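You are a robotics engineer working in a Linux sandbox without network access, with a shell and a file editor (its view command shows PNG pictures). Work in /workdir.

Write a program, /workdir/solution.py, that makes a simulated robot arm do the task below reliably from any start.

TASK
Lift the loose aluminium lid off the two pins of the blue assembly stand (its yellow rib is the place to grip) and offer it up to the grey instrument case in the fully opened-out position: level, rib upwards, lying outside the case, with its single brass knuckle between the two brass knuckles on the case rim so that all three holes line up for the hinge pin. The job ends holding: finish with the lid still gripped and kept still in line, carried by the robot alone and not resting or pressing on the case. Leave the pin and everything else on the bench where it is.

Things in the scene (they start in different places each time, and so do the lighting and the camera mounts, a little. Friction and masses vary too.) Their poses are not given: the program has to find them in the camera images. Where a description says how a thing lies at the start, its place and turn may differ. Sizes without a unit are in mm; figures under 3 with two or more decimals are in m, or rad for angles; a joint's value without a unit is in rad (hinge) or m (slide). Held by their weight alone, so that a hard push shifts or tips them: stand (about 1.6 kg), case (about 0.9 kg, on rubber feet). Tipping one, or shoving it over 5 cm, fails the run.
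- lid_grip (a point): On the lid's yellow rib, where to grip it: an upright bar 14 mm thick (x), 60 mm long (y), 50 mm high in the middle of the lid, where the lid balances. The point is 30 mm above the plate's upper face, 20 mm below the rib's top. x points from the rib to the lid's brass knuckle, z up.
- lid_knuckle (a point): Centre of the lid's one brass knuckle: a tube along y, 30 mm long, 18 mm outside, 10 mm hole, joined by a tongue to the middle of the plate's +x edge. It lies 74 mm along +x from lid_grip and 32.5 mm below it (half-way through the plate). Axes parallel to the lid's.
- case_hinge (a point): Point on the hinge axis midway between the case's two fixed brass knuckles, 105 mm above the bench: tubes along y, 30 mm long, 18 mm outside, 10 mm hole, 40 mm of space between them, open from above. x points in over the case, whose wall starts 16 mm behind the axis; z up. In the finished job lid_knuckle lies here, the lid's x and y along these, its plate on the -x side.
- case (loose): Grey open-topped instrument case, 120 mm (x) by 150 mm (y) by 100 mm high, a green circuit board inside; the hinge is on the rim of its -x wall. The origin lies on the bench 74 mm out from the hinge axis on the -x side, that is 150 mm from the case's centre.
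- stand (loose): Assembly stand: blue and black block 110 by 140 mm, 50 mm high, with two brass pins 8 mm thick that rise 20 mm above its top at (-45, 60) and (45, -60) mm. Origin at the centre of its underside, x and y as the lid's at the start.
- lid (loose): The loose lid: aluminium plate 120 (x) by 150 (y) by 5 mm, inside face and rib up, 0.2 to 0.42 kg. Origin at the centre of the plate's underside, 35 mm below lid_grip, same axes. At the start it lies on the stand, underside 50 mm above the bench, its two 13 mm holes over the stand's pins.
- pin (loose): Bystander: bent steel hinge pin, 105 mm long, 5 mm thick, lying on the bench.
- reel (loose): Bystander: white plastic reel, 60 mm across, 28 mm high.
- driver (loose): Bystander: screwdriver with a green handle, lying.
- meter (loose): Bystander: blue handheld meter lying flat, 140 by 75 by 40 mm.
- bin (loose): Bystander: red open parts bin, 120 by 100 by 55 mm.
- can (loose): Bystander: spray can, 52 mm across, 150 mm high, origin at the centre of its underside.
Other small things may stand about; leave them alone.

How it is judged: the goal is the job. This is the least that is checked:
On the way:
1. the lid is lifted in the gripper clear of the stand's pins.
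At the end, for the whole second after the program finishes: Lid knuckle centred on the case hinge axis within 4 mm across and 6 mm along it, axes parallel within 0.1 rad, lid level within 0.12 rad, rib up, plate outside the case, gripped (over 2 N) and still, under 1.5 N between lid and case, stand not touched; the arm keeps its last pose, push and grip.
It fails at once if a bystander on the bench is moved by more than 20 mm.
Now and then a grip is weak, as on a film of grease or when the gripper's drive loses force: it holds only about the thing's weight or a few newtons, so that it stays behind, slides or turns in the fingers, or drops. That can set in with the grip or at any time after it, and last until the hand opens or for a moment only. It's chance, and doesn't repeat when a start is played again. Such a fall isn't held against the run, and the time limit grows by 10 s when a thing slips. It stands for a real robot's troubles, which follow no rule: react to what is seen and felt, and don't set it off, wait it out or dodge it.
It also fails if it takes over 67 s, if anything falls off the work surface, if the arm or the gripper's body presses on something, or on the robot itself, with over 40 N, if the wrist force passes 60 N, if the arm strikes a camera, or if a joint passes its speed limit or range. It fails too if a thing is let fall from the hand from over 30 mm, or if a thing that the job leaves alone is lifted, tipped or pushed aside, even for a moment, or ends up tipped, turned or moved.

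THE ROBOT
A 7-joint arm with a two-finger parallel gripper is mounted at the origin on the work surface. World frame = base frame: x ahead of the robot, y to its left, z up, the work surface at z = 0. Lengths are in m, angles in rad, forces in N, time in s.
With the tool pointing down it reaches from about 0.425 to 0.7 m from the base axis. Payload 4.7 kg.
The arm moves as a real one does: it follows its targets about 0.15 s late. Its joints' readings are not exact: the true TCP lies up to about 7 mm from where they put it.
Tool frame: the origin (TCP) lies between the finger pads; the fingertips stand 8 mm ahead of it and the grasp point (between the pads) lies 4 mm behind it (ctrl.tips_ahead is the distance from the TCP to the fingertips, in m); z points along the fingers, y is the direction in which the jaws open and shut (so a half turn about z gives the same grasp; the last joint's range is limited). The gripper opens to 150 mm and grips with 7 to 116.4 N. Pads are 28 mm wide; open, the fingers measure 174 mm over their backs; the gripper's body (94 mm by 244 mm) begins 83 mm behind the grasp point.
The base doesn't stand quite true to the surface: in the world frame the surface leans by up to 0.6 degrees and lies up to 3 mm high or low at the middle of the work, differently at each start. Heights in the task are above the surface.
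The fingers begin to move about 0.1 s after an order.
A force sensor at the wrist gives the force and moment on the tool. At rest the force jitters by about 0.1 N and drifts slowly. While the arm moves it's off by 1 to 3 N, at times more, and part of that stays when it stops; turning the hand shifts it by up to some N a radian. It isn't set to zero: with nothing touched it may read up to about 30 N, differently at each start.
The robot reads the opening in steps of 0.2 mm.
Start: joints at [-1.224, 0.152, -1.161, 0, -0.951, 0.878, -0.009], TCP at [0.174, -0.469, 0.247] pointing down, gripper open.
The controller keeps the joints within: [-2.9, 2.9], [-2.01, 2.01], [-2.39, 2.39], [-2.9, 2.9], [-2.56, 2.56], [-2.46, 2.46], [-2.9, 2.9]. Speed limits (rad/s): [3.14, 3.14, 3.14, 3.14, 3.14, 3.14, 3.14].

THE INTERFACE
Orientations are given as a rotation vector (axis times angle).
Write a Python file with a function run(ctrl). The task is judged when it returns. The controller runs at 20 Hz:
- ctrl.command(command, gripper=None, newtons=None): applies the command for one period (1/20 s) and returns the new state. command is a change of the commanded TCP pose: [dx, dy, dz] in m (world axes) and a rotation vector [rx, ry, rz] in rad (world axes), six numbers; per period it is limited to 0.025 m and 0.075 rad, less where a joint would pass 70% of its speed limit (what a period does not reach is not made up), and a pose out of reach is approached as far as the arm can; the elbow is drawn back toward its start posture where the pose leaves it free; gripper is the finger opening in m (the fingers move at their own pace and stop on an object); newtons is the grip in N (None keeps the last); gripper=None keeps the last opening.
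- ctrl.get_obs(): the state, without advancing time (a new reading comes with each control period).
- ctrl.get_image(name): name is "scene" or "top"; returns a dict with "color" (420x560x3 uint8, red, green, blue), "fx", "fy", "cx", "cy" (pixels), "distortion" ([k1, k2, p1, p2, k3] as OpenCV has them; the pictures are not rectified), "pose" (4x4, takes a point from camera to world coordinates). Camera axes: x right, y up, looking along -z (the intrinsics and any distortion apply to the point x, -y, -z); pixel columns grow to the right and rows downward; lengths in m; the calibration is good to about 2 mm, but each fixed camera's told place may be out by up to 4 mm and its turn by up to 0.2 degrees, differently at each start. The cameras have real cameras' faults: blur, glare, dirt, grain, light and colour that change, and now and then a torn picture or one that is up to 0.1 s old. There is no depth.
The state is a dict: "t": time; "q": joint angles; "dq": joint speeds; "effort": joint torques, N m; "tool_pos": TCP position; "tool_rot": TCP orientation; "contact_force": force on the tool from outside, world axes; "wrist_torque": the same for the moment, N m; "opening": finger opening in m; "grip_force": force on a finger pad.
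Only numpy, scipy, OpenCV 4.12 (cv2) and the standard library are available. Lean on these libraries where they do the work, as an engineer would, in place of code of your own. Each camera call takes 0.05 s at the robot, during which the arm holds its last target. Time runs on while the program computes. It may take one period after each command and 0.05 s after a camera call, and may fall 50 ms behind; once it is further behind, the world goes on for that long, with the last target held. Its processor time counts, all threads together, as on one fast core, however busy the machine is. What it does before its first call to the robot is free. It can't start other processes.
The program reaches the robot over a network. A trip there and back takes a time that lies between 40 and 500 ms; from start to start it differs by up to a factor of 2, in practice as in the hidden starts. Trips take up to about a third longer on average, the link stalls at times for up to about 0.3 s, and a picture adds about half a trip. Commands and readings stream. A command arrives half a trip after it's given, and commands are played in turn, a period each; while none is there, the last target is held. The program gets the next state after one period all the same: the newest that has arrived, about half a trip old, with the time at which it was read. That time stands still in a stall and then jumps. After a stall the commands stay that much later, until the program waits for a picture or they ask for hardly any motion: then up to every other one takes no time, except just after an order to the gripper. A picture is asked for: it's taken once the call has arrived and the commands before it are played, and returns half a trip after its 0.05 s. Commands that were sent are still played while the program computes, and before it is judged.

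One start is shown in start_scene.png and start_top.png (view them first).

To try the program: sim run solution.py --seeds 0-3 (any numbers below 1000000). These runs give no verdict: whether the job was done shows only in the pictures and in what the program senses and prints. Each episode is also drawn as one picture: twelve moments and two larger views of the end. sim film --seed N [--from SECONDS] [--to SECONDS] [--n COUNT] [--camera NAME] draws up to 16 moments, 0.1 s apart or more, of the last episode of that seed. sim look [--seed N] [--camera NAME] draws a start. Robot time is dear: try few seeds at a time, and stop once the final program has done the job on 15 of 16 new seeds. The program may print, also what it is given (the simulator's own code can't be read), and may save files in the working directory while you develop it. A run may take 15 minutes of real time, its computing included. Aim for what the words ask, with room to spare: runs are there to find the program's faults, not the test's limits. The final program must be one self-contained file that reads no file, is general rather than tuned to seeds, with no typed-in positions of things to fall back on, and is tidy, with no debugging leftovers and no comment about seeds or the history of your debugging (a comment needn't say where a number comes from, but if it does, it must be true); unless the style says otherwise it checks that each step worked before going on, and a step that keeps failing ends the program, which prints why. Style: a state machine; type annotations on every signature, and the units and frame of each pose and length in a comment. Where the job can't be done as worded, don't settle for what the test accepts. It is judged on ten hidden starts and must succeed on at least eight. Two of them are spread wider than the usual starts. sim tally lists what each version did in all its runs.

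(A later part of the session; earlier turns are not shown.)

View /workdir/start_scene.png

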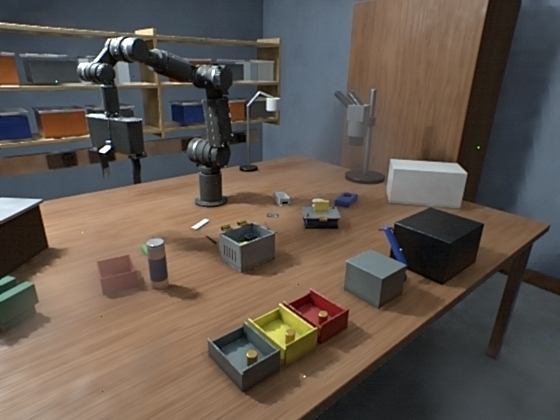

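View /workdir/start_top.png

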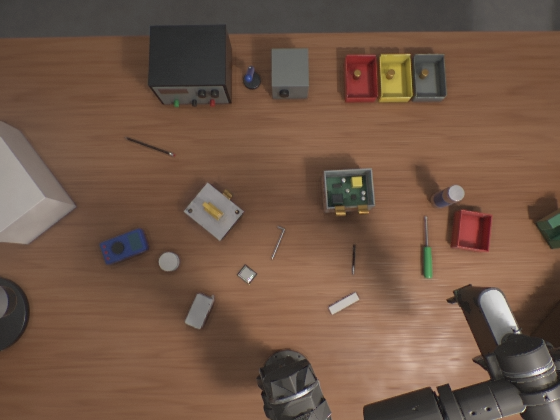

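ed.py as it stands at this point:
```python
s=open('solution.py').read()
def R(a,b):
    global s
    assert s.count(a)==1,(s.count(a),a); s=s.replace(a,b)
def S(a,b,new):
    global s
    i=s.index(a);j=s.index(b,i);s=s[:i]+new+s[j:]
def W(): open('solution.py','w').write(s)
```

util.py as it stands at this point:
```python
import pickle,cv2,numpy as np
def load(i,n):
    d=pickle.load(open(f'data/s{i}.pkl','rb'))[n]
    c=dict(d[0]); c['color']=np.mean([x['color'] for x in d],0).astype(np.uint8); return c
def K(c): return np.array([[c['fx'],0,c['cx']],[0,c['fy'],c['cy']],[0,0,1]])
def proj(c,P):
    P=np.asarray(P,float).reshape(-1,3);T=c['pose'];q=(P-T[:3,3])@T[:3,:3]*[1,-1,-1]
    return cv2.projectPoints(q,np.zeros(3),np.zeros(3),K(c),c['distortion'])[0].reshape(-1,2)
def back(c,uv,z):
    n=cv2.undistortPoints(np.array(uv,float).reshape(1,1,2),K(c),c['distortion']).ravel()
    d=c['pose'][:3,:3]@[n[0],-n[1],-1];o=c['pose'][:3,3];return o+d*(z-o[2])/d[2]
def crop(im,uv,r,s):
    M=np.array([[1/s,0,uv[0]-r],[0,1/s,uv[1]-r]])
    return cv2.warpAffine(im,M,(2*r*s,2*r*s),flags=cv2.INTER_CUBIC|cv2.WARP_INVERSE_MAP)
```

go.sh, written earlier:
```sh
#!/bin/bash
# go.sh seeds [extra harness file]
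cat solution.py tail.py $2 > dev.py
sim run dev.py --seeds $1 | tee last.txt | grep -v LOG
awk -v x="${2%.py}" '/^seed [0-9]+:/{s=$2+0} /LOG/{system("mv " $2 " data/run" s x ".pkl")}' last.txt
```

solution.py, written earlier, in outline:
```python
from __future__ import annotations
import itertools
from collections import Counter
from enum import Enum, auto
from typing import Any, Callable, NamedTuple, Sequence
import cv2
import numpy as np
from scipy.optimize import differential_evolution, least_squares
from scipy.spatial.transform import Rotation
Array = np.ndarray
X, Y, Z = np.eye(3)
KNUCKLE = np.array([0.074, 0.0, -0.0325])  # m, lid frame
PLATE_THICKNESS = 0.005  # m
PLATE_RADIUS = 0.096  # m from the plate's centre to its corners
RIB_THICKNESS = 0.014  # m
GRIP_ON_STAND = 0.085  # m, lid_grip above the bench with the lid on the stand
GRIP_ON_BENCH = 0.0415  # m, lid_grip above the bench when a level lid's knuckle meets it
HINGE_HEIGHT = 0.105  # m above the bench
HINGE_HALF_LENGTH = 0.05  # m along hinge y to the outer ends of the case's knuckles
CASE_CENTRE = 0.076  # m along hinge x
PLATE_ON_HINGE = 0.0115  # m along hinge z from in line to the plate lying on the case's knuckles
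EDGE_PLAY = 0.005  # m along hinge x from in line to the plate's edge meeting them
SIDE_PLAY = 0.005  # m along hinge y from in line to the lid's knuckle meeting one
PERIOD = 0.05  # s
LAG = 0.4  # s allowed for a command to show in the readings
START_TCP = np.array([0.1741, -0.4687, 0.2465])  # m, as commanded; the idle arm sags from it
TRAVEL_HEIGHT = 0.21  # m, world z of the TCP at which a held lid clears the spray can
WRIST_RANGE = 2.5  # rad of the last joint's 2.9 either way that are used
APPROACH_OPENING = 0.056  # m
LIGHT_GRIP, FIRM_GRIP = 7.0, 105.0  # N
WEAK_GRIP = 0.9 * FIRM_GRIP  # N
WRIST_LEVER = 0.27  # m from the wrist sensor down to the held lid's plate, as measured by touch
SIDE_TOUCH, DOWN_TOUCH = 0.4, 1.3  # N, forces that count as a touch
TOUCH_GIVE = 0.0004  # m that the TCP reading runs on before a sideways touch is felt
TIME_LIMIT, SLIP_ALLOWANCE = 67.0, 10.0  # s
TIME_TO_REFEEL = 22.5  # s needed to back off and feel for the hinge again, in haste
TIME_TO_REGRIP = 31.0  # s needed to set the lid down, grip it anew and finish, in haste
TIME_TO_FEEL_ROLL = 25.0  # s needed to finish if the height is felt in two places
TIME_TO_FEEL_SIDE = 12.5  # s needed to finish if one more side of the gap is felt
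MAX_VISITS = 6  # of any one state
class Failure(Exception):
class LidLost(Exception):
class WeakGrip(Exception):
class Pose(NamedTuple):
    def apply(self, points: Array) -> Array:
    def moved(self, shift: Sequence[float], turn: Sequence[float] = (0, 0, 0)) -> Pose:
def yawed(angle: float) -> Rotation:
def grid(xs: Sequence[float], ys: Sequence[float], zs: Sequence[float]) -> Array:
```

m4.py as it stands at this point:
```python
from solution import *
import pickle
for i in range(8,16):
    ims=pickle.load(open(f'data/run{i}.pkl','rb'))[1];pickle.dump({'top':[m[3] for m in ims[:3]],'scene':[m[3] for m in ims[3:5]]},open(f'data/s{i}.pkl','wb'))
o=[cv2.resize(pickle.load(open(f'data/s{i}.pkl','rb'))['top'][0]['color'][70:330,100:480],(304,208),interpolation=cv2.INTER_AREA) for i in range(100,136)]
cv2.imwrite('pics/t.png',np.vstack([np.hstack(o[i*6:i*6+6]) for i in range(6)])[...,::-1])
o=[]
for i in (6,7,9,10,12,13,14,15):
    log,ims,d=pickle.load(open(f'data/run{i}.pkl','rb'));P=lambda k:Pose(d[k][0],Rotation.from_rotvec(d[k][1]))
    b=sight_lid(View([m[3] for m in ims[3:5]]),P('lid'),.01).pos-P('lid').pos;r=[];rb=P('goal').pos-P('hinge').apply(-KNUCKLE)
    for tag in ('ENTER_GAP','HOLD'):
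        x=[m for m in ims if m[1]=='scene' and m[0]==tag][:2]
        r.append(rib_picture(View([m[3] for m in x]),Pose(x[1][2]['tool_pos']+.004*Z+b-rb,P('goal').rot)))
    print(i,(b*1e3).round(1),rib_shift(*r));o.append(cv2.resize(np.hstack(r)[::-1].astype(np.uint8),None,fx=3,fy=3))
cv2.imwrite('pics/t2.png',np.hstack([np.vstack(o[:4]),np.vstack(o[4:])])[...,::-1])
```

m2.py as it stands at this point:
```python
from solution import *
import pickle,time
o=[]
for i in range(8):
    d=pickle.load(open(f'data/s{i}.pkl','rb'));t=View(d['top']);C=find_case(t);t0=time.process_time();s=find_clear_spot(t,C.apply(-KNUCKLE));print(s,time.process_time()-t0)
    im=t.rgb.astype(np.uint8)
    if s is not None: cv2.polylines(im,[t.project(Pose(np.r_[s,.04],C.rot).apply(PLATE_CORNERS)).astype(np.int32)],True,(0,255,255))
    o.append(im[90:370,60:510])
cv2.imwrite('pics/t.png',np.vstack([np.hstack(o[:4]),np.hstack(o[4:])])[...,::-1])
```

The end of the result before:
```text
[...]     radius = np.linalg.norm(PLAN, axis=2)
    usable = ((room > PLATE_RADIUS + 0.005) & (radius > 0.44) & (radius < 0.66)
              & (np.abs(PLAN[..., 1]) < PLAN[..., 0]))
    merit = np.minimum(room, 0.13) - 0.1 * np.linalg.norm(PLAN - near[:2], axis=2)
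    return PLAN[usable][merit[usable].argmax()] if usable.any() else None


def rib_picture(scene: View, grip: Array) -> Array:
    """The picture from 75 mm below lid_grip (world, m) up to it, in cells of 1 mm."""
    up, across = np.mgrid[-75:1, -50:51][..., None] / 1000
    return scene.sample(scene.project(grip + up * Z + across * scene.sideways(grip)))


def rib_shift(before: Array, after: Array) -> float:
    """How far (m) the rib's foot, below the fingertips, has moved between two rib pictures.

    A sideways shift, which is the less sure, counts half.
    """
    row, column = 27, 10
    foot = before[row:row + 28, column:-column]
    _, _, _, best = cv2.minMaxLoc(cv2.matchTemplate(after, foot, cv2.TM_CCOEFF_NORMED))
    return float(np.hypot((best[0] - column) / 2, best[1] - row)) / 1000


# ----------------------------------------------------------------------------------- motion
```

```bash
cd /workdir; python3 - <<'E'
from ed import *
R("together are out by more than the\nhinge allows, so the held lid then feels for the case's knuckles in z, x and y.","together can be out by more than the\nhinge allows, so the held lid then feels for the case's knuckles in z, y and x.")
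R("PLATE_SIDES = np","# Twelve points along each side of the plate: m, lid frame.\nPLATE_SIDES = np")
S('def rib_contrast','def find_fallen_lid','''def shows_rib(top: View, lid: Pose) -> bool:
    """Whether the rib of a lid at this world pose looks yellower than its plate."""
    rib, plate = (np.median(yellowness(top.sample(top.project(lid.apply(points)))))
                  for points in (RIB_POINTS, PLATE_POINTS))
    return bool(rib - plate > 0.06)


''')
R("rib_contrast(top, lid) < 0.06","not shows_rib(top, lid)")
R("np.linalg.norm(lid.pos - seat.pos) < 0.005:","np.linalg.norm(lid.pos - seat.pos) < 0.005 and shows_rib(top, lid):")
R("self.roll_seen > 0.06","self.roll_seen > 0.09")
R("        start = PLATE_ON_HINGE + self.headroom\n        heights = []\n","        start = PLATE_ON_HINGE + self.headroom  # m along hinge z, off the finished pose\n        heights = []  # likewise, at each touch\n")
R("        sides = (0.0,)\n","        sides = (0.0,)  # m along hinge y\n")
W()
E
awk 'length>100{print FILENAME": "FNR}' solution.py; md5sum solution.py; ./go.sh 200-207 > b1.txt; grep -vE 'SURVEY|CENTRE|  GRIP|CARRY|drawn|FEEL_SIDES|FEEL_DEPTH' b1.txt
```

```text
30407cd5a194bf24fa61c6f09a8cd9ef  solution.py
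seed 200: ran (43.29 s, 0.64 s of it while the program computed)
  peaks (forces smoothed over 0.04 s; joint_speed as a share of its limit): {'wrist_N': 7.56, 'joint_speed': 0.36}
  printed:
      0.0 s  REACH lid [0.611 0.222 0.085] [-0.67  0.    0.  ] hinge [ 0.694  -0.1102  0.105 ] -0.07
     10.2 s  LIFT ('bias', array([-1.6,  1.3,  0. ]))
     13.7 s  FEEL_HEIGHT headroom 9.0 rollseen 0.005
     19.5 s  ENTER_GAP [ 0.   0.  -0.2] roll 0.000
     38.2 s  HOLD [ 1.1  3.9 -0.2]
             rib shift 0.5
    The lid is held in line with the hinge. [ 1.1  3.9 -0.2]
    end t 40.6 drift [0.03 0.   0.03] off [ 0.1 -0.1  0. ] grip 105.0
    grip trace 10.1:105
seed 201: ran (47.95 s, 0.67 s of it while the program computed)
  peaks (forces smoothed over 0.04 s; joint_speed as a share of its limit): {'wrist_N': 7.88, 'joint_speed': 0.22}
  printed:
      0.0 s  REACH lid [0.55  0.238 0.085] [0.37 0.   0.  ] hinge [ 0.6046 -0.3136  0.105 ] 0.02
     10.5 s  LIFT ('bias', array([0., 0., 0.]))
     14.9 s  FEEL_HEIGHT headroom 14.2 rollseen 0.095
     27.5 s  ENTER_GAP [ 0.   0.  -3.9] roll -0.003
     43.3 s  HOLD [ 1.4 -3.2 -3.9]
             rib shift 1.1
    The lid is held in line with the hinge. [ 1.4 -3.2 -3.9]
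    end t 45.4 drift [0.05 0.03 0.06] off [ 0.1  0.1 -0. ] grip 105.0
    grip trace 10.4:105
seed 202: ran (40.61 s, 0.68 s of it while the program computed)
  peaks (forces smoothed over 0.04 s; joint_speed as a share of its limit): {'wrist_N': 6.6, 'joint_speed': 0.34}
  printed:
      0.0 s  REACH lid [0.387 0.206 0.085] [-0.06  0.    0.  ] hinge [ 0.4573 -0.2942  0.105 ] 0.24
     10.0 s  LIFT ('bias', array([-2.6,  0.1,  0. ]))
     14.3 s  FEEL_HEIGHT headroom 9.0 rollseen 0.025
     20.3 s  ENTER_GAP [ 0.   0.  -1.8] roll 0.000
     36.2 s  HOLD [ 2.1 -1.1 -1.8]
             rib shift 2.1
    The lid is held in line with the hinge. [ 2.1 -1.1 -1.8]
    end t 38.1 drift [0.32 0.26 0.11] off [-0.1  0.  -0. ] grip 104.9
    grip trace 9.8:105
seed 203: ran (41.98 s, 0.6 s of it while the program computed)
  peaks (forces smoothed over 0.04 s; joint_speed as a share of its limit): {'wrist_N': 6.66, 'joint_speed': 0.24}
  printed:
      0.0 s  REACH lid [0.578 0.294 0.085] [0.21 0.   0.  ] hinge [ 0.6733 -0.1064  0.105 ] -0.05
     10.7 s  LIFT ('bias', array([0., 0., 0.]))
     14.3 s  FEEL_HEIGHT headroom 9.0 rollseen 0.021
     20.2 s  ENTER_GAP [0.  0.  0.8] roll 0.000
     36.7 s  HOLD [-0.8  1.5  0.8]
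             rib shift 0.0
    The lid is held in line with the hinge. [-0.8  1.5  0.8]
    end t 39.1 drift [0.   0.01 0.  ] off [ 0.3 -0.7  0. ] grip 105.0
    grip trace 10.5:105
seed 204: ran (42.68 s, 0.74 s of it while the program computed)
  peaks (forces smoothed over 0.04 s; joint_speed as a share of its limit): {'wrist_N': 7.41, 'joint_speed': 0.24}
  printed:
      0.0 s  REACH lid [0.561 0.191 0.085] [0. 0. 0.] hinge [ 0.5864 -0.1949  0.105 ] -0.16
     10.5 s  LIFT ('bias', array([-4.8, -0. ,  0. ]))
     14.1 s  FEEL_HEIGHT headroom 10.6 rollseen 0.018
     21.0 s  ENTER_GAP [-0.  -0.  -2.9] roll 0.000
     37.7 s  HOLD [-0.5  1.7 -2.9]
             rib shift 1.1
    The lid is held in line with the hinge. [-0.5  1.7 -2.9]
    end t 40.0 drift [0.01 0.   0.  ] off [0.4 0.2 0. ] grip 105.0
    grip trace 10.3:105
seed 205: ran (40.58 s, 0.73 s of it while the program computed)
  peaks (forces smoothed over 0.04 s; joint_speed as a share of its limit): {'wrist_N': 6.24, 'joint_speed': 0.24}
  printed:
      0.0 s  REACH lid [0.531 0.07  0.085] [-0.36  0.    0.  ] hinge [ 0.5474 -0.3009  0.105 ] -0.28
      9.7 s  LIFT ('bias', array([0., 0., 0.]))
     13.2 s  FEEL_HEIGHT headroom 9.0 rollseen 0.017
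     19.3 s  ENTER_GAP [ 0.   0.  -1.3] roll 0.000
     35.7 s  HOLD [-1.8  0.2 -1.3]
             rib shift 1.0
    The lid is held in line with the hinge. [-1.8  0.2 -1.3]
    end t 37.9 drift [0.01 0.   0.01] off [0.3 0.1 0. ] grip 105.0
    grip trace 9.5:105
seed 206: ran (39.67 s, 0.66 s of it while the program computed)
  peaks (forces smoothed over 0.04 s; joint_speed as a share of its limit): {'wrist_N': 5.77, 'joint_speed': 0.27}
  printed:
      0.0 s  REACH lid [0.51  0.297 0.085] [0.03 0.   0.  ] hinge [ 0.6374 -0.1667  0.105 ] 0.26
      9.7 s  LIFT ('bias', array([0., 0., 0.]))
     13.7 s  FEEL_HEIGHT headroom 9.0 rollseen 0.029
     19.1 s  ENTER_GAP [0.  0.  0.5] roll 0.000
     35.1 s  HOLD [-0.3 -0.7  0.5]
             rib shift 1.0
    The lid is held in line with the hinge. [-0.3 -0.7  0.5]
    end t 37.2 drift [0. 0. 0.] off [0.2 0.2 0. ] grip 105.0
    grip trace 9.5:105
seed 207: ran (42.23 s, 0.66 s of it while the program computed)
  peaks (forces smoothed over 0.04 s; joint_speed as a share of its limit): {'wrist_N': 5.57, 'joint_speed': 0.27}
  printed:
      0.0 s  REACH lid [0.423 0.317 0.085] [0.17 0.   0.  ] hinge [ 0.5794 -0.1116  0.105 ] -0.15
     10.0 s  LIFT ('bias', array([0., 0., 0.]))
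     13.7 s  FEEL_HEIGHT headroom 9.0 rollseen 0.003
     19.7 s  ENTER_GAP [ 0.   0.  -1.3] roll 0.000
     37.6 s  HOLD [ 2.6  3.4 -1.3]
             rib shift 1.4
    The lid is held in line with the hinge. [ 2.6  3.4 -1.3]
    end t 39.7 drift [0.03 0.15 0.  ] off [0.3 0.  0. ] grip 104.8
    grip trace 9.8:105
8 run
```

```bash
cd /workdir; ./go.sh 208-215 > b2.txt; grep -vE 'SURVEY|CENTRE|  GRIP|CARRY|drawn|FEEL_SIDES|FEEL_DEPTH|printed' b2.txt
cat > chk.py <<'E'
from solution import *
from util import crop
import pickle,sys
o=[];o2=[]
for i in range(200,216):
    log,ims,d=pickle.load(open(f'data/run{i}.pkl','rb'));P=lambda k:Pose(d[k][0],Rotation.from_rotvec(d[k][1]))
    v,s=View([ims[-2][3]]),View([ims[-1][3]]);x,y=np.mgrid[.15:-.15:-1/1500,.1:-.1:-1/1500]
    im=v.sample(v.project(P('hinge').apply(np.dstack([x,y,0*x-.002])))).astype(np.uint8)
    for x0,x1,y0,y1 in((-9,9,-15,15),(-9,9,20,50),(-9,9,-50,-20),(-134,-14,-75,75),(16,136,-75,75)): cv2.rectangle(im,(round((100-y0)*1.5),round((150-x0)*1.5)),(round((100-y1)*1.5),round((150-x1)*1.5)),(0,255,255))
    cv2.putText(im,str(i),(2,14),0,.5,(255,255,255));o.append(im)
    c=crop(s.rgb,s.project(P('hinge').pos),28,8);c=(c*230/np.percentile(c,99)).clip(0,255).astype(np.uint8);cv2.putText(c,str(i),(2,14),0,.5,(255,255,255));o2.append(c)
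    F=lambda tag,k:np.array([a[k] for a in log if a['tag']==tag])
    pk=lambda tag:np.linalg.norm((F(tag,'wrist_torque')-np.median(F(tag,'wrist_torque'),0))[:,:2],axis=1).max()/.27
    z=F('FEEL_HEIGHT','contact_force')[:,2];print(i,'peak down %.1f side %.1f depth %.1f'%(z.max()-np.median(z),pk('FEEL_SIDES'),pk('HOLD')))
o+=[o[0]*0]*2
cv2.imwrite('pics/t.png',np.vstack([np.hstack(o[i*6:i*6+6]) for i in range(3)])[...,::-1])
cv2.imwrite('pics/t2.png',np.vstack([np.hstack(o2[i*4:i*4+4]) for i in range(4)])[...,::-1])
E
python3 chk.py
```

View /workdir/pics/t.png

View /workdir/pics/t2.png

```text
seed 208: ran (39.03 s, 0.67 s of it while the program computed)
  peaks (forces smoothed over 0.04 s; joint_speed as a share of its limit): {'wrist_N': 7.04, 'joint_speed': 0.29}
      0.0 s  REACH lid [0.593 0.138 0.085] [0.24 0.   0.  ] hinge [ 0.5876 -0.1265  0.105 ] 0.31
      8.9 s  LIFT ('bias', array([0., 0., 0.]))
     12.3 s  FEEL_HEIGHT headroom 9.6 rollseen 0.052
     18.2 s  ENTER_GAP [ 0.   0.  -1.1] roll -0.000
     34.6 s  HOLD [ 2.6 -0.8 -1.1]
             rib shift 0.0
    The lid is held in line with the hinge. [ 2.6 -0.8 -1.1]
    end t 36.6 drift [0.04 0.01 0.03] off [0.4 0.  0. ] grip 104.9
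    grip trace 8.8:105
seed 209: ran (39.74 s, 0.62 s of it while the program computed)
  peaks (forces smoothed over 0.04 s; joint_speed as a share of its limit): {'wrist_N': 7.04, 'joint_speed': 0.5}
      0.0 s  REACH lid [ 0.537 -0.304  0.085] [-0.29  0.    0.  ] hinge [0.615 0.237 0.105] 0.14
      7.8 s  LIFT ('bias', array([0., 0., 0.]))
     12.1 s  FEEL_HEIGHT headroom 9.0 rollseen 0.026
     18.7 s  ENTER_GAP [ 0.   0.  -2.5] roll -0.000
     34.8 s  HOLD [-0.2 -1.3 -2.5]
             rib shift 1.0
    The lid is held in line with the hinge. [-0.2 -1.3 -2.5]
    end t 37.0 drift [0. 0. 0.] off [0.3 0.3 0. ] grip 104.9
    grip trace 7.7:105
seed 210: ran (38.63 s, 0.63 s of it while the program computed)
  peaks (forces smoothed over 0.04 s; joint_speed as a share of its limit): {'wrist_N': 6.76, 'joint_speed': 0.38}
      0.0 s  REACH lid [ 0.507 -0.135  0.085] [0.04 0.   0.  ] hinge [0.519  0.1703 0.105 ] -0.04
      8.4 s  LIFT ('bias', array([0., 0., 0.]))
     11.9 s  FEEL_HEIGHT headroom 12.7 rollseen 0.076
     19.0 s  ENTER_GAP [ 0.   0.  -1.5] roll -0.000
     33.5 s  HOLD [-2.4 -2.9 -1.5]
             rib shift 0.5
    The lid is held in line with the hinge. [-2.4 -2.9 -1.5]
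    end t 35.9 drift [0.01 0.   0.01] off [0.2 0.1 0. ] grip 104.9
    grip trace 8.3:105
seed 211: ran (39.48 s, 0.57 s of it while the program computed)
  peaks (forces smoothed over 0.04 s; joint_speed as a share of its limit): {'wrist_N': 5.79, 'joint_speed': 0.27}
      0.0 s  REACH lid [0.606 0.178 0.085] [0.35 0.   0.  ] hinge [ 0.5517 -0.1968  0.105 ] 0.03
      9.6 s  LIFT ('bias', array([3.7, 1.3, 0. ]))
     13.2 s  FEEL_HEIGHT headroom 9.0 rollseen 0.010
     19.5 s  ENTER_GAP [ 0.   0.  -2.7] roll -0.000
     34.8 s  HOLD [ 1.  -3.1 -2.7]
             rib shift 0.0
    The lid is held in line with the hinge. [ 1.  -3.1 -2.7]
    end t 36.9 drift [0.01 0.   0.01] off [ 0.3 -0.3  0. ] grip 105.0
    grip trace 9.4:105
seed 212: ran (41.32 s, 0.62 s of it while the program computed)
  peaks (forces smoothed over 0.04 s; joint_speed as a share of its limit): {'wrist_N': 7.03, 'joint_speed': 0.32}
      0.0 s  REACH lid [ 0.527 -0.18   0.085] [0.25 0.   0.  ] hinge [0.6238 0.0817 0.105 ] 0.10
      8.0 s  LIFT ('bias', array([0., 0., 0.]))
     11.2 s  FEEL_HEIGHT headroom 15.4 rollseen 0.096
     23.0 s  ENTER_GAP [ 0.   0.  -0.6] roll 0.001
     36.3 s  HOLD [-4.6 -1.5 -0.6]
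             rib shift 0.5
    The lid is held in line with the hinge. [-4.6 -1.5 -0.6]
    end t 38.6 drift [0.02 0.07 0.01] off [0.4 0.2 0. ] grip 105.0
    grip trace 7.8:105
seed 213: ran (39.56 s, 0.61 s of it while the program computed)
  peaks (forces smoothed over 0.04 s; joint_speed as a share of its limit): {'wrist_N': 5.8, 'joint_speed': 0.47}
      0.0 s  REACH lid [ 0.563 -0.284  0.085] [-0.27  0.    0.  ] hinge [0.4914 0.2725 0.105 ] -0.29
      7.8 s  LIFT ('bias', array([ 2. , -0.6,  0. ]))
     12.5 s  FEEL_HEIGHT headroom 11.6 rollseen 0.079
     19.1 s  ENTER_GAP [-0.   0.  -0.7] roll -0.000
     34.7 s  HOLD [ 0.5 -1.6 -0.7]
             rib shift 2.1
    The lid is held in line with the hinge. [ 0.5 -1.6 -0.7]
    end t 37.1 drift [0.05 0.03 0.04] off [-0.2  0.  -0. ] grip 105.0
    grip trace 7.7:105
seed 214: ran (41.36 s, 0.68 s of it while the program computed)
  peaks (forces smoothed over 0.04 s; joint_speed as a share of its limit): {'wrist_N': 7.94, 'joint_speed': 0.22}
      0.0 s  REACH lid [0.544 0.213 0.085] [0.28 0.   0.  ] hinge [ 0.493  -0.0909  0.105 ] -0.34
     10.2 s  LIFT ('bias', array([0., 0., 0.]))
     13.6 s  FEEL_HEIGHT headroom 10.8 rollseen 0.031
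     20.4 s  ENTER_GAP [ 0.   0.  -2.2] roll 0.000
     36.7 s  HOLD [-0.5  0.7 -2.2]
             rib shift 1.4
    The lid is held in line with the hinge. [-0.5  0.7 -2.2]
    end t 38.8 drift [0.01 0.   0.01] off [0.1 0.2 0. ] grip 105.0
    grip trace 10.1:105
seed 215: ran (42.43 s, 0.62 s of it while the program computed)
  peaks (forces smoothed over 0.04 s; joint_speed as a share of its limit): {'wrist_N': 8.02, 'joint_speed': 0.27}
      0.0 s  REACH lid [0.613 0.103 0.085] [-0.18  0.    0.  ] hinge [ 0.5475 -0.2967  0.105 ] 0.06
     10.1 s  LIFT ('bias', array([0., 0., 0.]))
     13.9 s  FEEL_HEIGHT headroom 9.0 rollseen 0.015
     19.5 s  ENTER_GAP [0.  0.  1.6] roll 0.000
     36.8 s  HOLD [ 2.6 -1.   1.6]
             rib shift 0.0
    The lid is held in line with the hinge. [ 2.6 -1.   1.6]
    end t 39.6 drift [0.02 0.01 0.02] off [ 0.1 -0.   0. ] grip 104.9
    grip trace 9.9:94 10.0:105
8 run
200 peak down 7.4 side 3.3 depth 3.7
201 peak down 7.5 side 3.0 depth 1.9
202 peak down 7.0 side 2.8 depth 0.9
203 peak down 7.3 side 2.0 depth 2.8
204 peak down 7.5 side 3.6 depth 2.7
205 peak down 6.9 side 2.9 depth 2.6
206 peak down 6.7 side 3.6 depth 2.1
207 peak down 7.7 side 2.9 depth 2.5
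208 peak down 4.8 side 2.7 depth 1.6
209 peak down 9.6 side 3.2 depth 2.7
210 peak down 7.0 side 2.3 depth 2.3
211 peak down 6.1 side 3.6 depth 2.9
212 peak down 6.7 side 2.0 depth 2.9
213 peak down 6.2 side 3.2 depth 4.5
214 peak down 6.3 side 3.0 depth 3.6
215 peak down 7.4 side 3.3 depth 3.5
```

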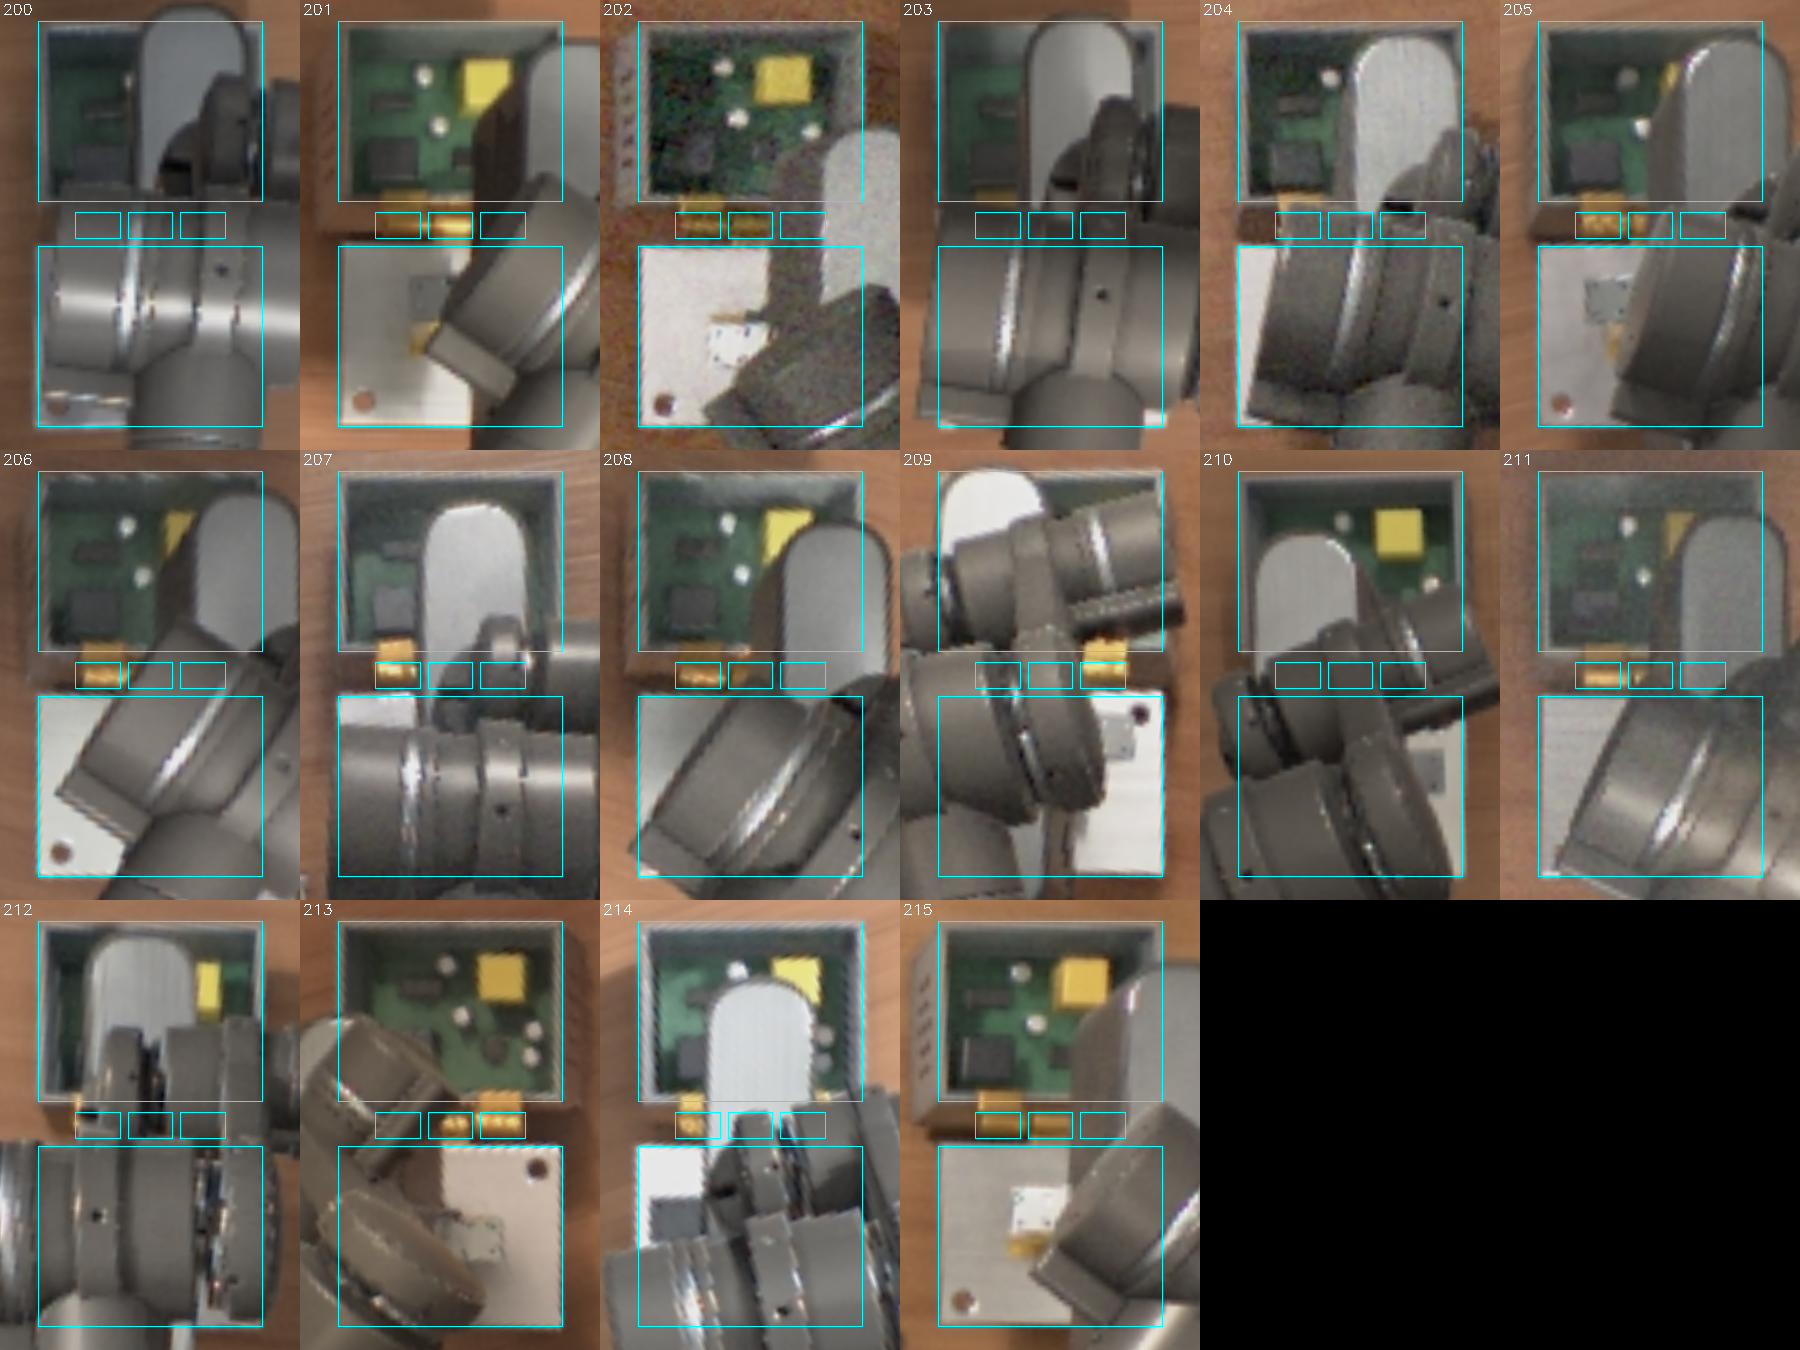

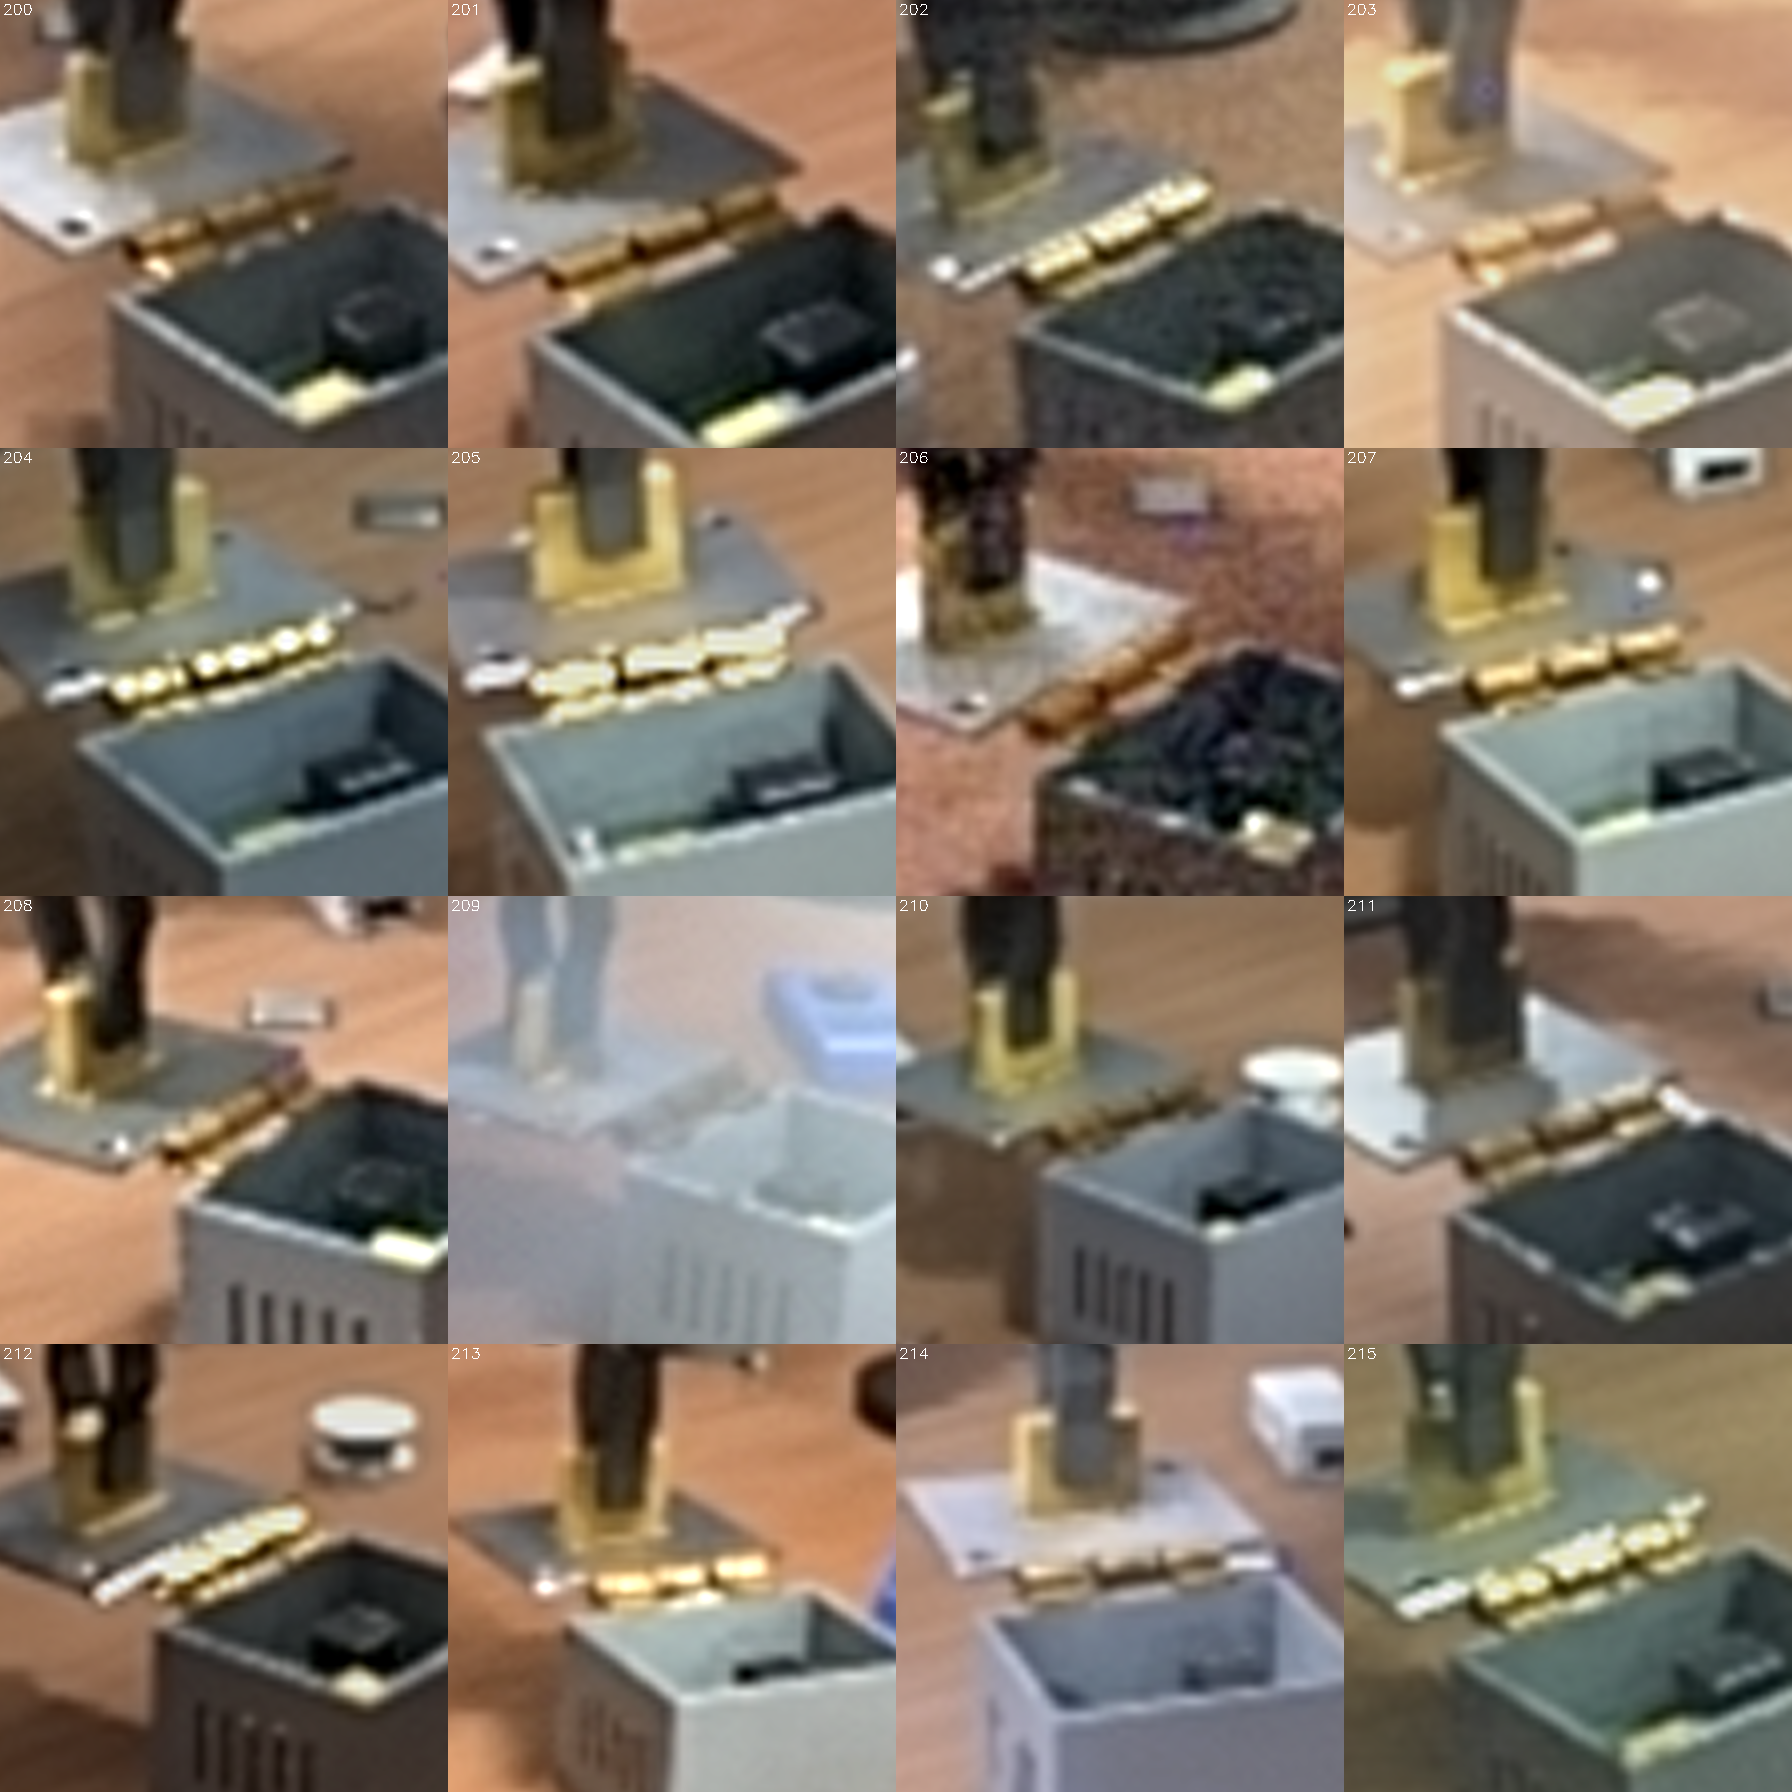

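```bash
cd /workdir; cat > weak.py <<'E'
_ev=[('LIFT',12),('ENTER_GAP',70)];_w=[False]
def _inject(s,c,g,n):
    if _ev and s.tag==_ev[0][0] and s.n>=_ev[0][1]: _ev.pop(0);_w[0]=True
    if g is not None and g>.02: _w[0]=False
    return s.c.command(c,gripper=g,newtons=12 if _w[0] else n)
E
./go.sh 210 weak.py; md5sum solution.py; sim tally
python3 - <<'E'
import ast,re
src=open('solution.py').read();t=ast.parse(src)
print('unannotated',[f.name for f in ast.walk(t) if isinstance(f,ast.FunctionDef) and (f.returns is None or any(a.annotation is None and a.arg!='self' for a in f.args.args))])
print('unused',[n for n in set(re.findall(r'\b[A-Z][A-Z_]{2,}\b',src)) if len(re.findall(r'\b'+n+r'\b',src))<2])
E
```

```text
seed 210: ran (64.23 s, 0.68 s of it while the program computed)
  peaks (forces smoothed over 0.04 s; joint_speed as a share of its limit): {'wrist_N': 26.03, 'joint_speed': 0.38}
  printed:
      0.0 s  SURVEY 
      0.0 s  REACH lid [ 0.507 -0.135  0.085] [0.04 0.   0.  ] hinge [0.519  0.1703 0.105 ] -0.04
      6.0 s  CENTRE [0. 0. 0.]
      8.1 s  GRIP [0. 0. 0.]
      8.5 s  LIFT ('bias', array([0., 0., 0.]))
             the grip has weakened [0. 0. 0.]
      9.3 s  BACK_OFF [0. 0. 0.]
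      9.7 s  SET_DOWN [0. 0. 0.]
     14.6 s  GRIP [0. 0. 0.]
     15.6 s  LIFT ('bias', array([0., 0., 0.]))
     17.0 s  CARRY [0. 0. 0.]
     19.0 s  FEEL_HEIGHT headroom 12.7 rollseen 0.063
     26.1 s  ENTER_GAP [ 0.   0.  -1.5] roll -0.000
             the grip has weakened [ 0.   0.  -1.5]
     30.4 s  BACK_OFF [ 0.   0.  -1.5]
     32.1 s  SET_DOWN [ 0.   0.  -1.5]
     39.0 s  GRIP [ 0.   0.  -1.5]
     39.9 s  LIFT ('bias', array([0., 0., 0.]))
     42.4 s  CARRY [ 0.   0.  -1.5]
     43.5 s  FEEL_HEIGHT headroom 15.7 rollseen 0.045
     50.4 s  ENTER_GAP [0.  0.  2.8] roll -0.000
     55.6 s  FEEL_SIDES [0.  0.  2.8]
     55.6 s  FEEL_DEPTH [0.  0.  2.8]
     59.0 s  HOLD [-2.6 -0.   2.8]
             rib shift 1.0
    The lid is held in line with the hinge. [-2.6 -0.   2.8]
    end t 61.4 drift [0.02 0.02 0.01] off [ 0.4 -0.1  0. ] grip 103.9
    grip trace 8.3:94 8.4:105 9.3:11 13.4:0 15.4:105 30.4:12 37.8:1 39.7:105
seed 210 drawn, picture: /workdir/pics/film_90_210.png
1 run
30407cd5a194bf24fa61c6f09a8cd9ef  solution.py
versions 1-4: 18 runs
version 5, dev.py: 6 runs, on seeds 10-15; peak wrist force 9 N, highest fall 0 mm, largest shift of a thing to be left alone 0 mm
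version 6, grab.py: 36 runs, on seeds 100-135; peak wrist force 5 N, highest fall 0 mm, largest shift of a thing to be left alone 0 mm
version 7, dev.py: 6 runs, on seeds 11,14-18; peak wrist force 8 N, highest fall 0 mm, largest shift of a thing to be left alone 0 mm
version 8, dev.py: 1 runs, on seeds 18; peak wrist force 7 N, highest fall 61 mm, largest shift of a thing to be left alone 1 mm
version 9, dev.py: 1 runs, on seeds 17; peak wrist force 8 N, highest fall 71 mm, largest shift of a thing to be left alone 1 mm
version 10, dev.py: 1 runs, on seeds 18; peak wrist force 11 N, highest fall 0 mm, largest shift of a thing to be left alone 0 mm
version 11, dev.py: 1 runs, on seeds 15; peak wrist force 6 N, highest fall 0 mm, largest shift of a thing to be left alone 0 mm
version 12, dev.py: 1 runs, on seeds 18; peak wrist force 10 N, highest fall 60 mm, largest shift of a thing to be left alone 0 mm
version 13, dev.py: 1 runs, on seeds 12; peak wrist force 36 N, highest fall 19 mm, largest shift of a thing to be left alone 0 mm
version 14, dev.py: 1 runs, on seeds 13; peak wrist force 8 N, highest fall 52 mm, largest shift of a thing to be left alone 0 mm
version 15, dev.py: 16 runs, on seeds 200-215; peak wrist force 8 N, highest fall 0 mm, largest shift of a thing to be left alone 0 mm
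version 16, dev.py: 1 runs, on seeds 210; peak wrist force 26 N, highest fall 0 mm, largest shift of a thing to be left alone 0 mm
The program as it stands hasn't run.
unannotated []
unused ['INTER_LINEAR', 'DIST_MASK_PRECISE', 'INTER_CUBIC']
```

```bash
cd /workdir; sim run solution.py --seeds 216-217 | tee last.txt; python3 - <<'E'
import re,cv2,numpy as np
cv2.imwrite('pics/t.png',np.vstack([cv2.imread(f)[675:] for f in re.findall(r'picture: (\S+)',open('last.txt').read())]))
E
sim tally | tail -2
```

View /workdir/pics/t.png

```text
seed 216: ran (38.83 s, 0.53 s of it while the program computed)
  peaks (forces smoothed over 0.04 s; joint_speed as a share of its limit): {'wrist_N': 6.26, 'joint_speed': 0.24}
  printed:
      0.0 s  SURVEY
      0.0 s  REACH
      7.5 s  CENTRE
      9.6 s  GRIP
     10.0 s  LIFT
     11.5 s  CARRY
     13.5 s  FEEL_HEIGHT
     19.0 s  ENTER_GAP
     23.9 s  FEEL_SIDES
     30.8 s  FEEL_DEPTH
     35.3 s  HOLD
    The lid is held in line with the hinge.
seed 217: ran (49.49 s, 0.58 s of it while the program computed)
  peaks (forces smoothed over 0.04 s; joint_speed as a share of its limit): {'wrist_N': 7.2, 'joint_speed': 0.24}
  printed:
      0.0 s  SURVEY
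      0.0 s  REACH
      8.2 s  CENTRE
     10.5 s  GRIP
     11.4 s  LIFT
     12.9 s  CARRY
     15.5 s  FEEL_HEIGHT
     27.6 s  ENTER_GAP
     33.3 s  FEEL_SIDES
     40.1 s  FEEL_DEPTH
     45.1 s  HOLD
    The lid is held in line with the hinge.
seed 216 drawn, picture: /workdir/pics/film_92_216.png
seed 217 drawn, picture: /workdir/pics/film_92_217.png
2 run
version 16, dev.py: 1 runs, on seeds 210; peak wrist force 26 N, highest fall 0 mm, largest shift of a thing to be left alone 0 mm
version 17, solution.py as it stands: 2 runs, on seeds 216-217; peak wrist force 7 N, highest fall 0 mm, largest shift of a thing to be left alone 0 mm
```

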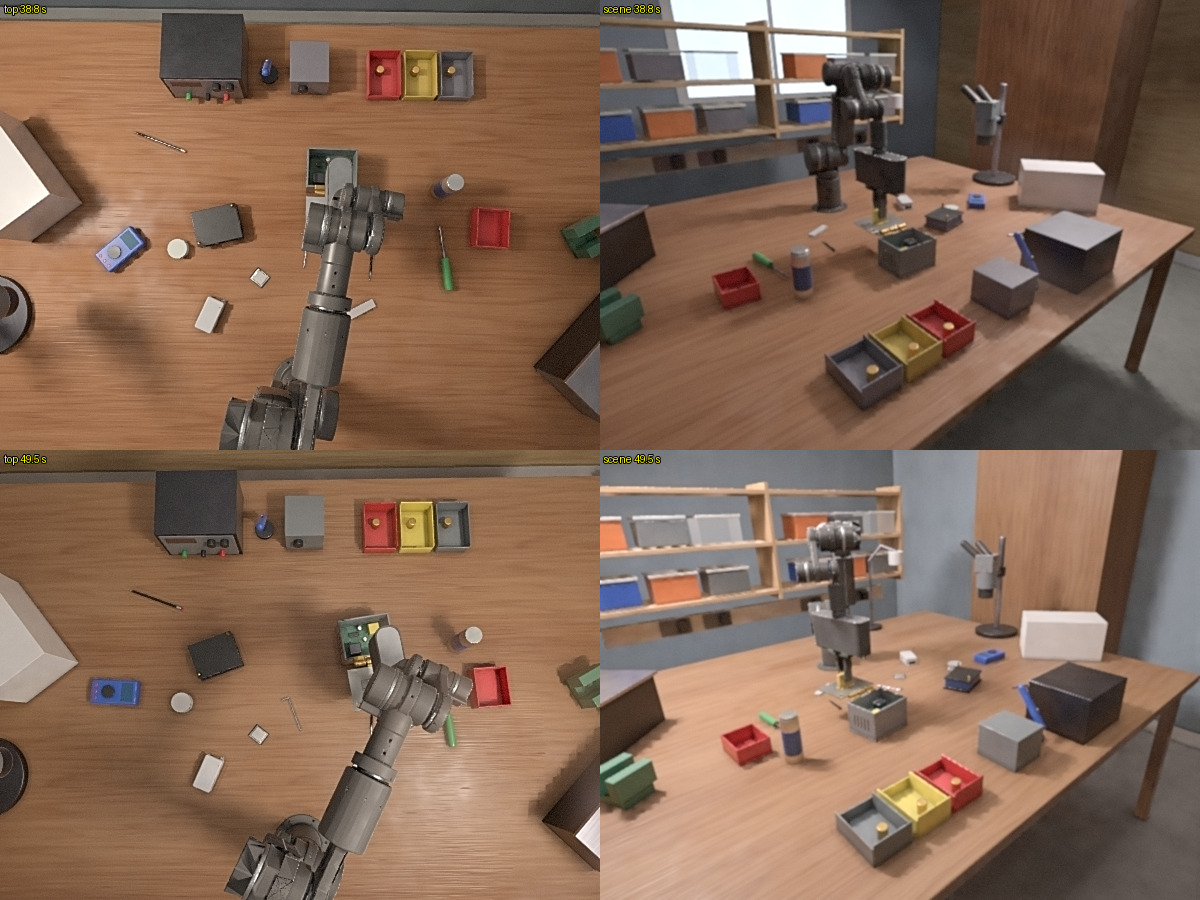

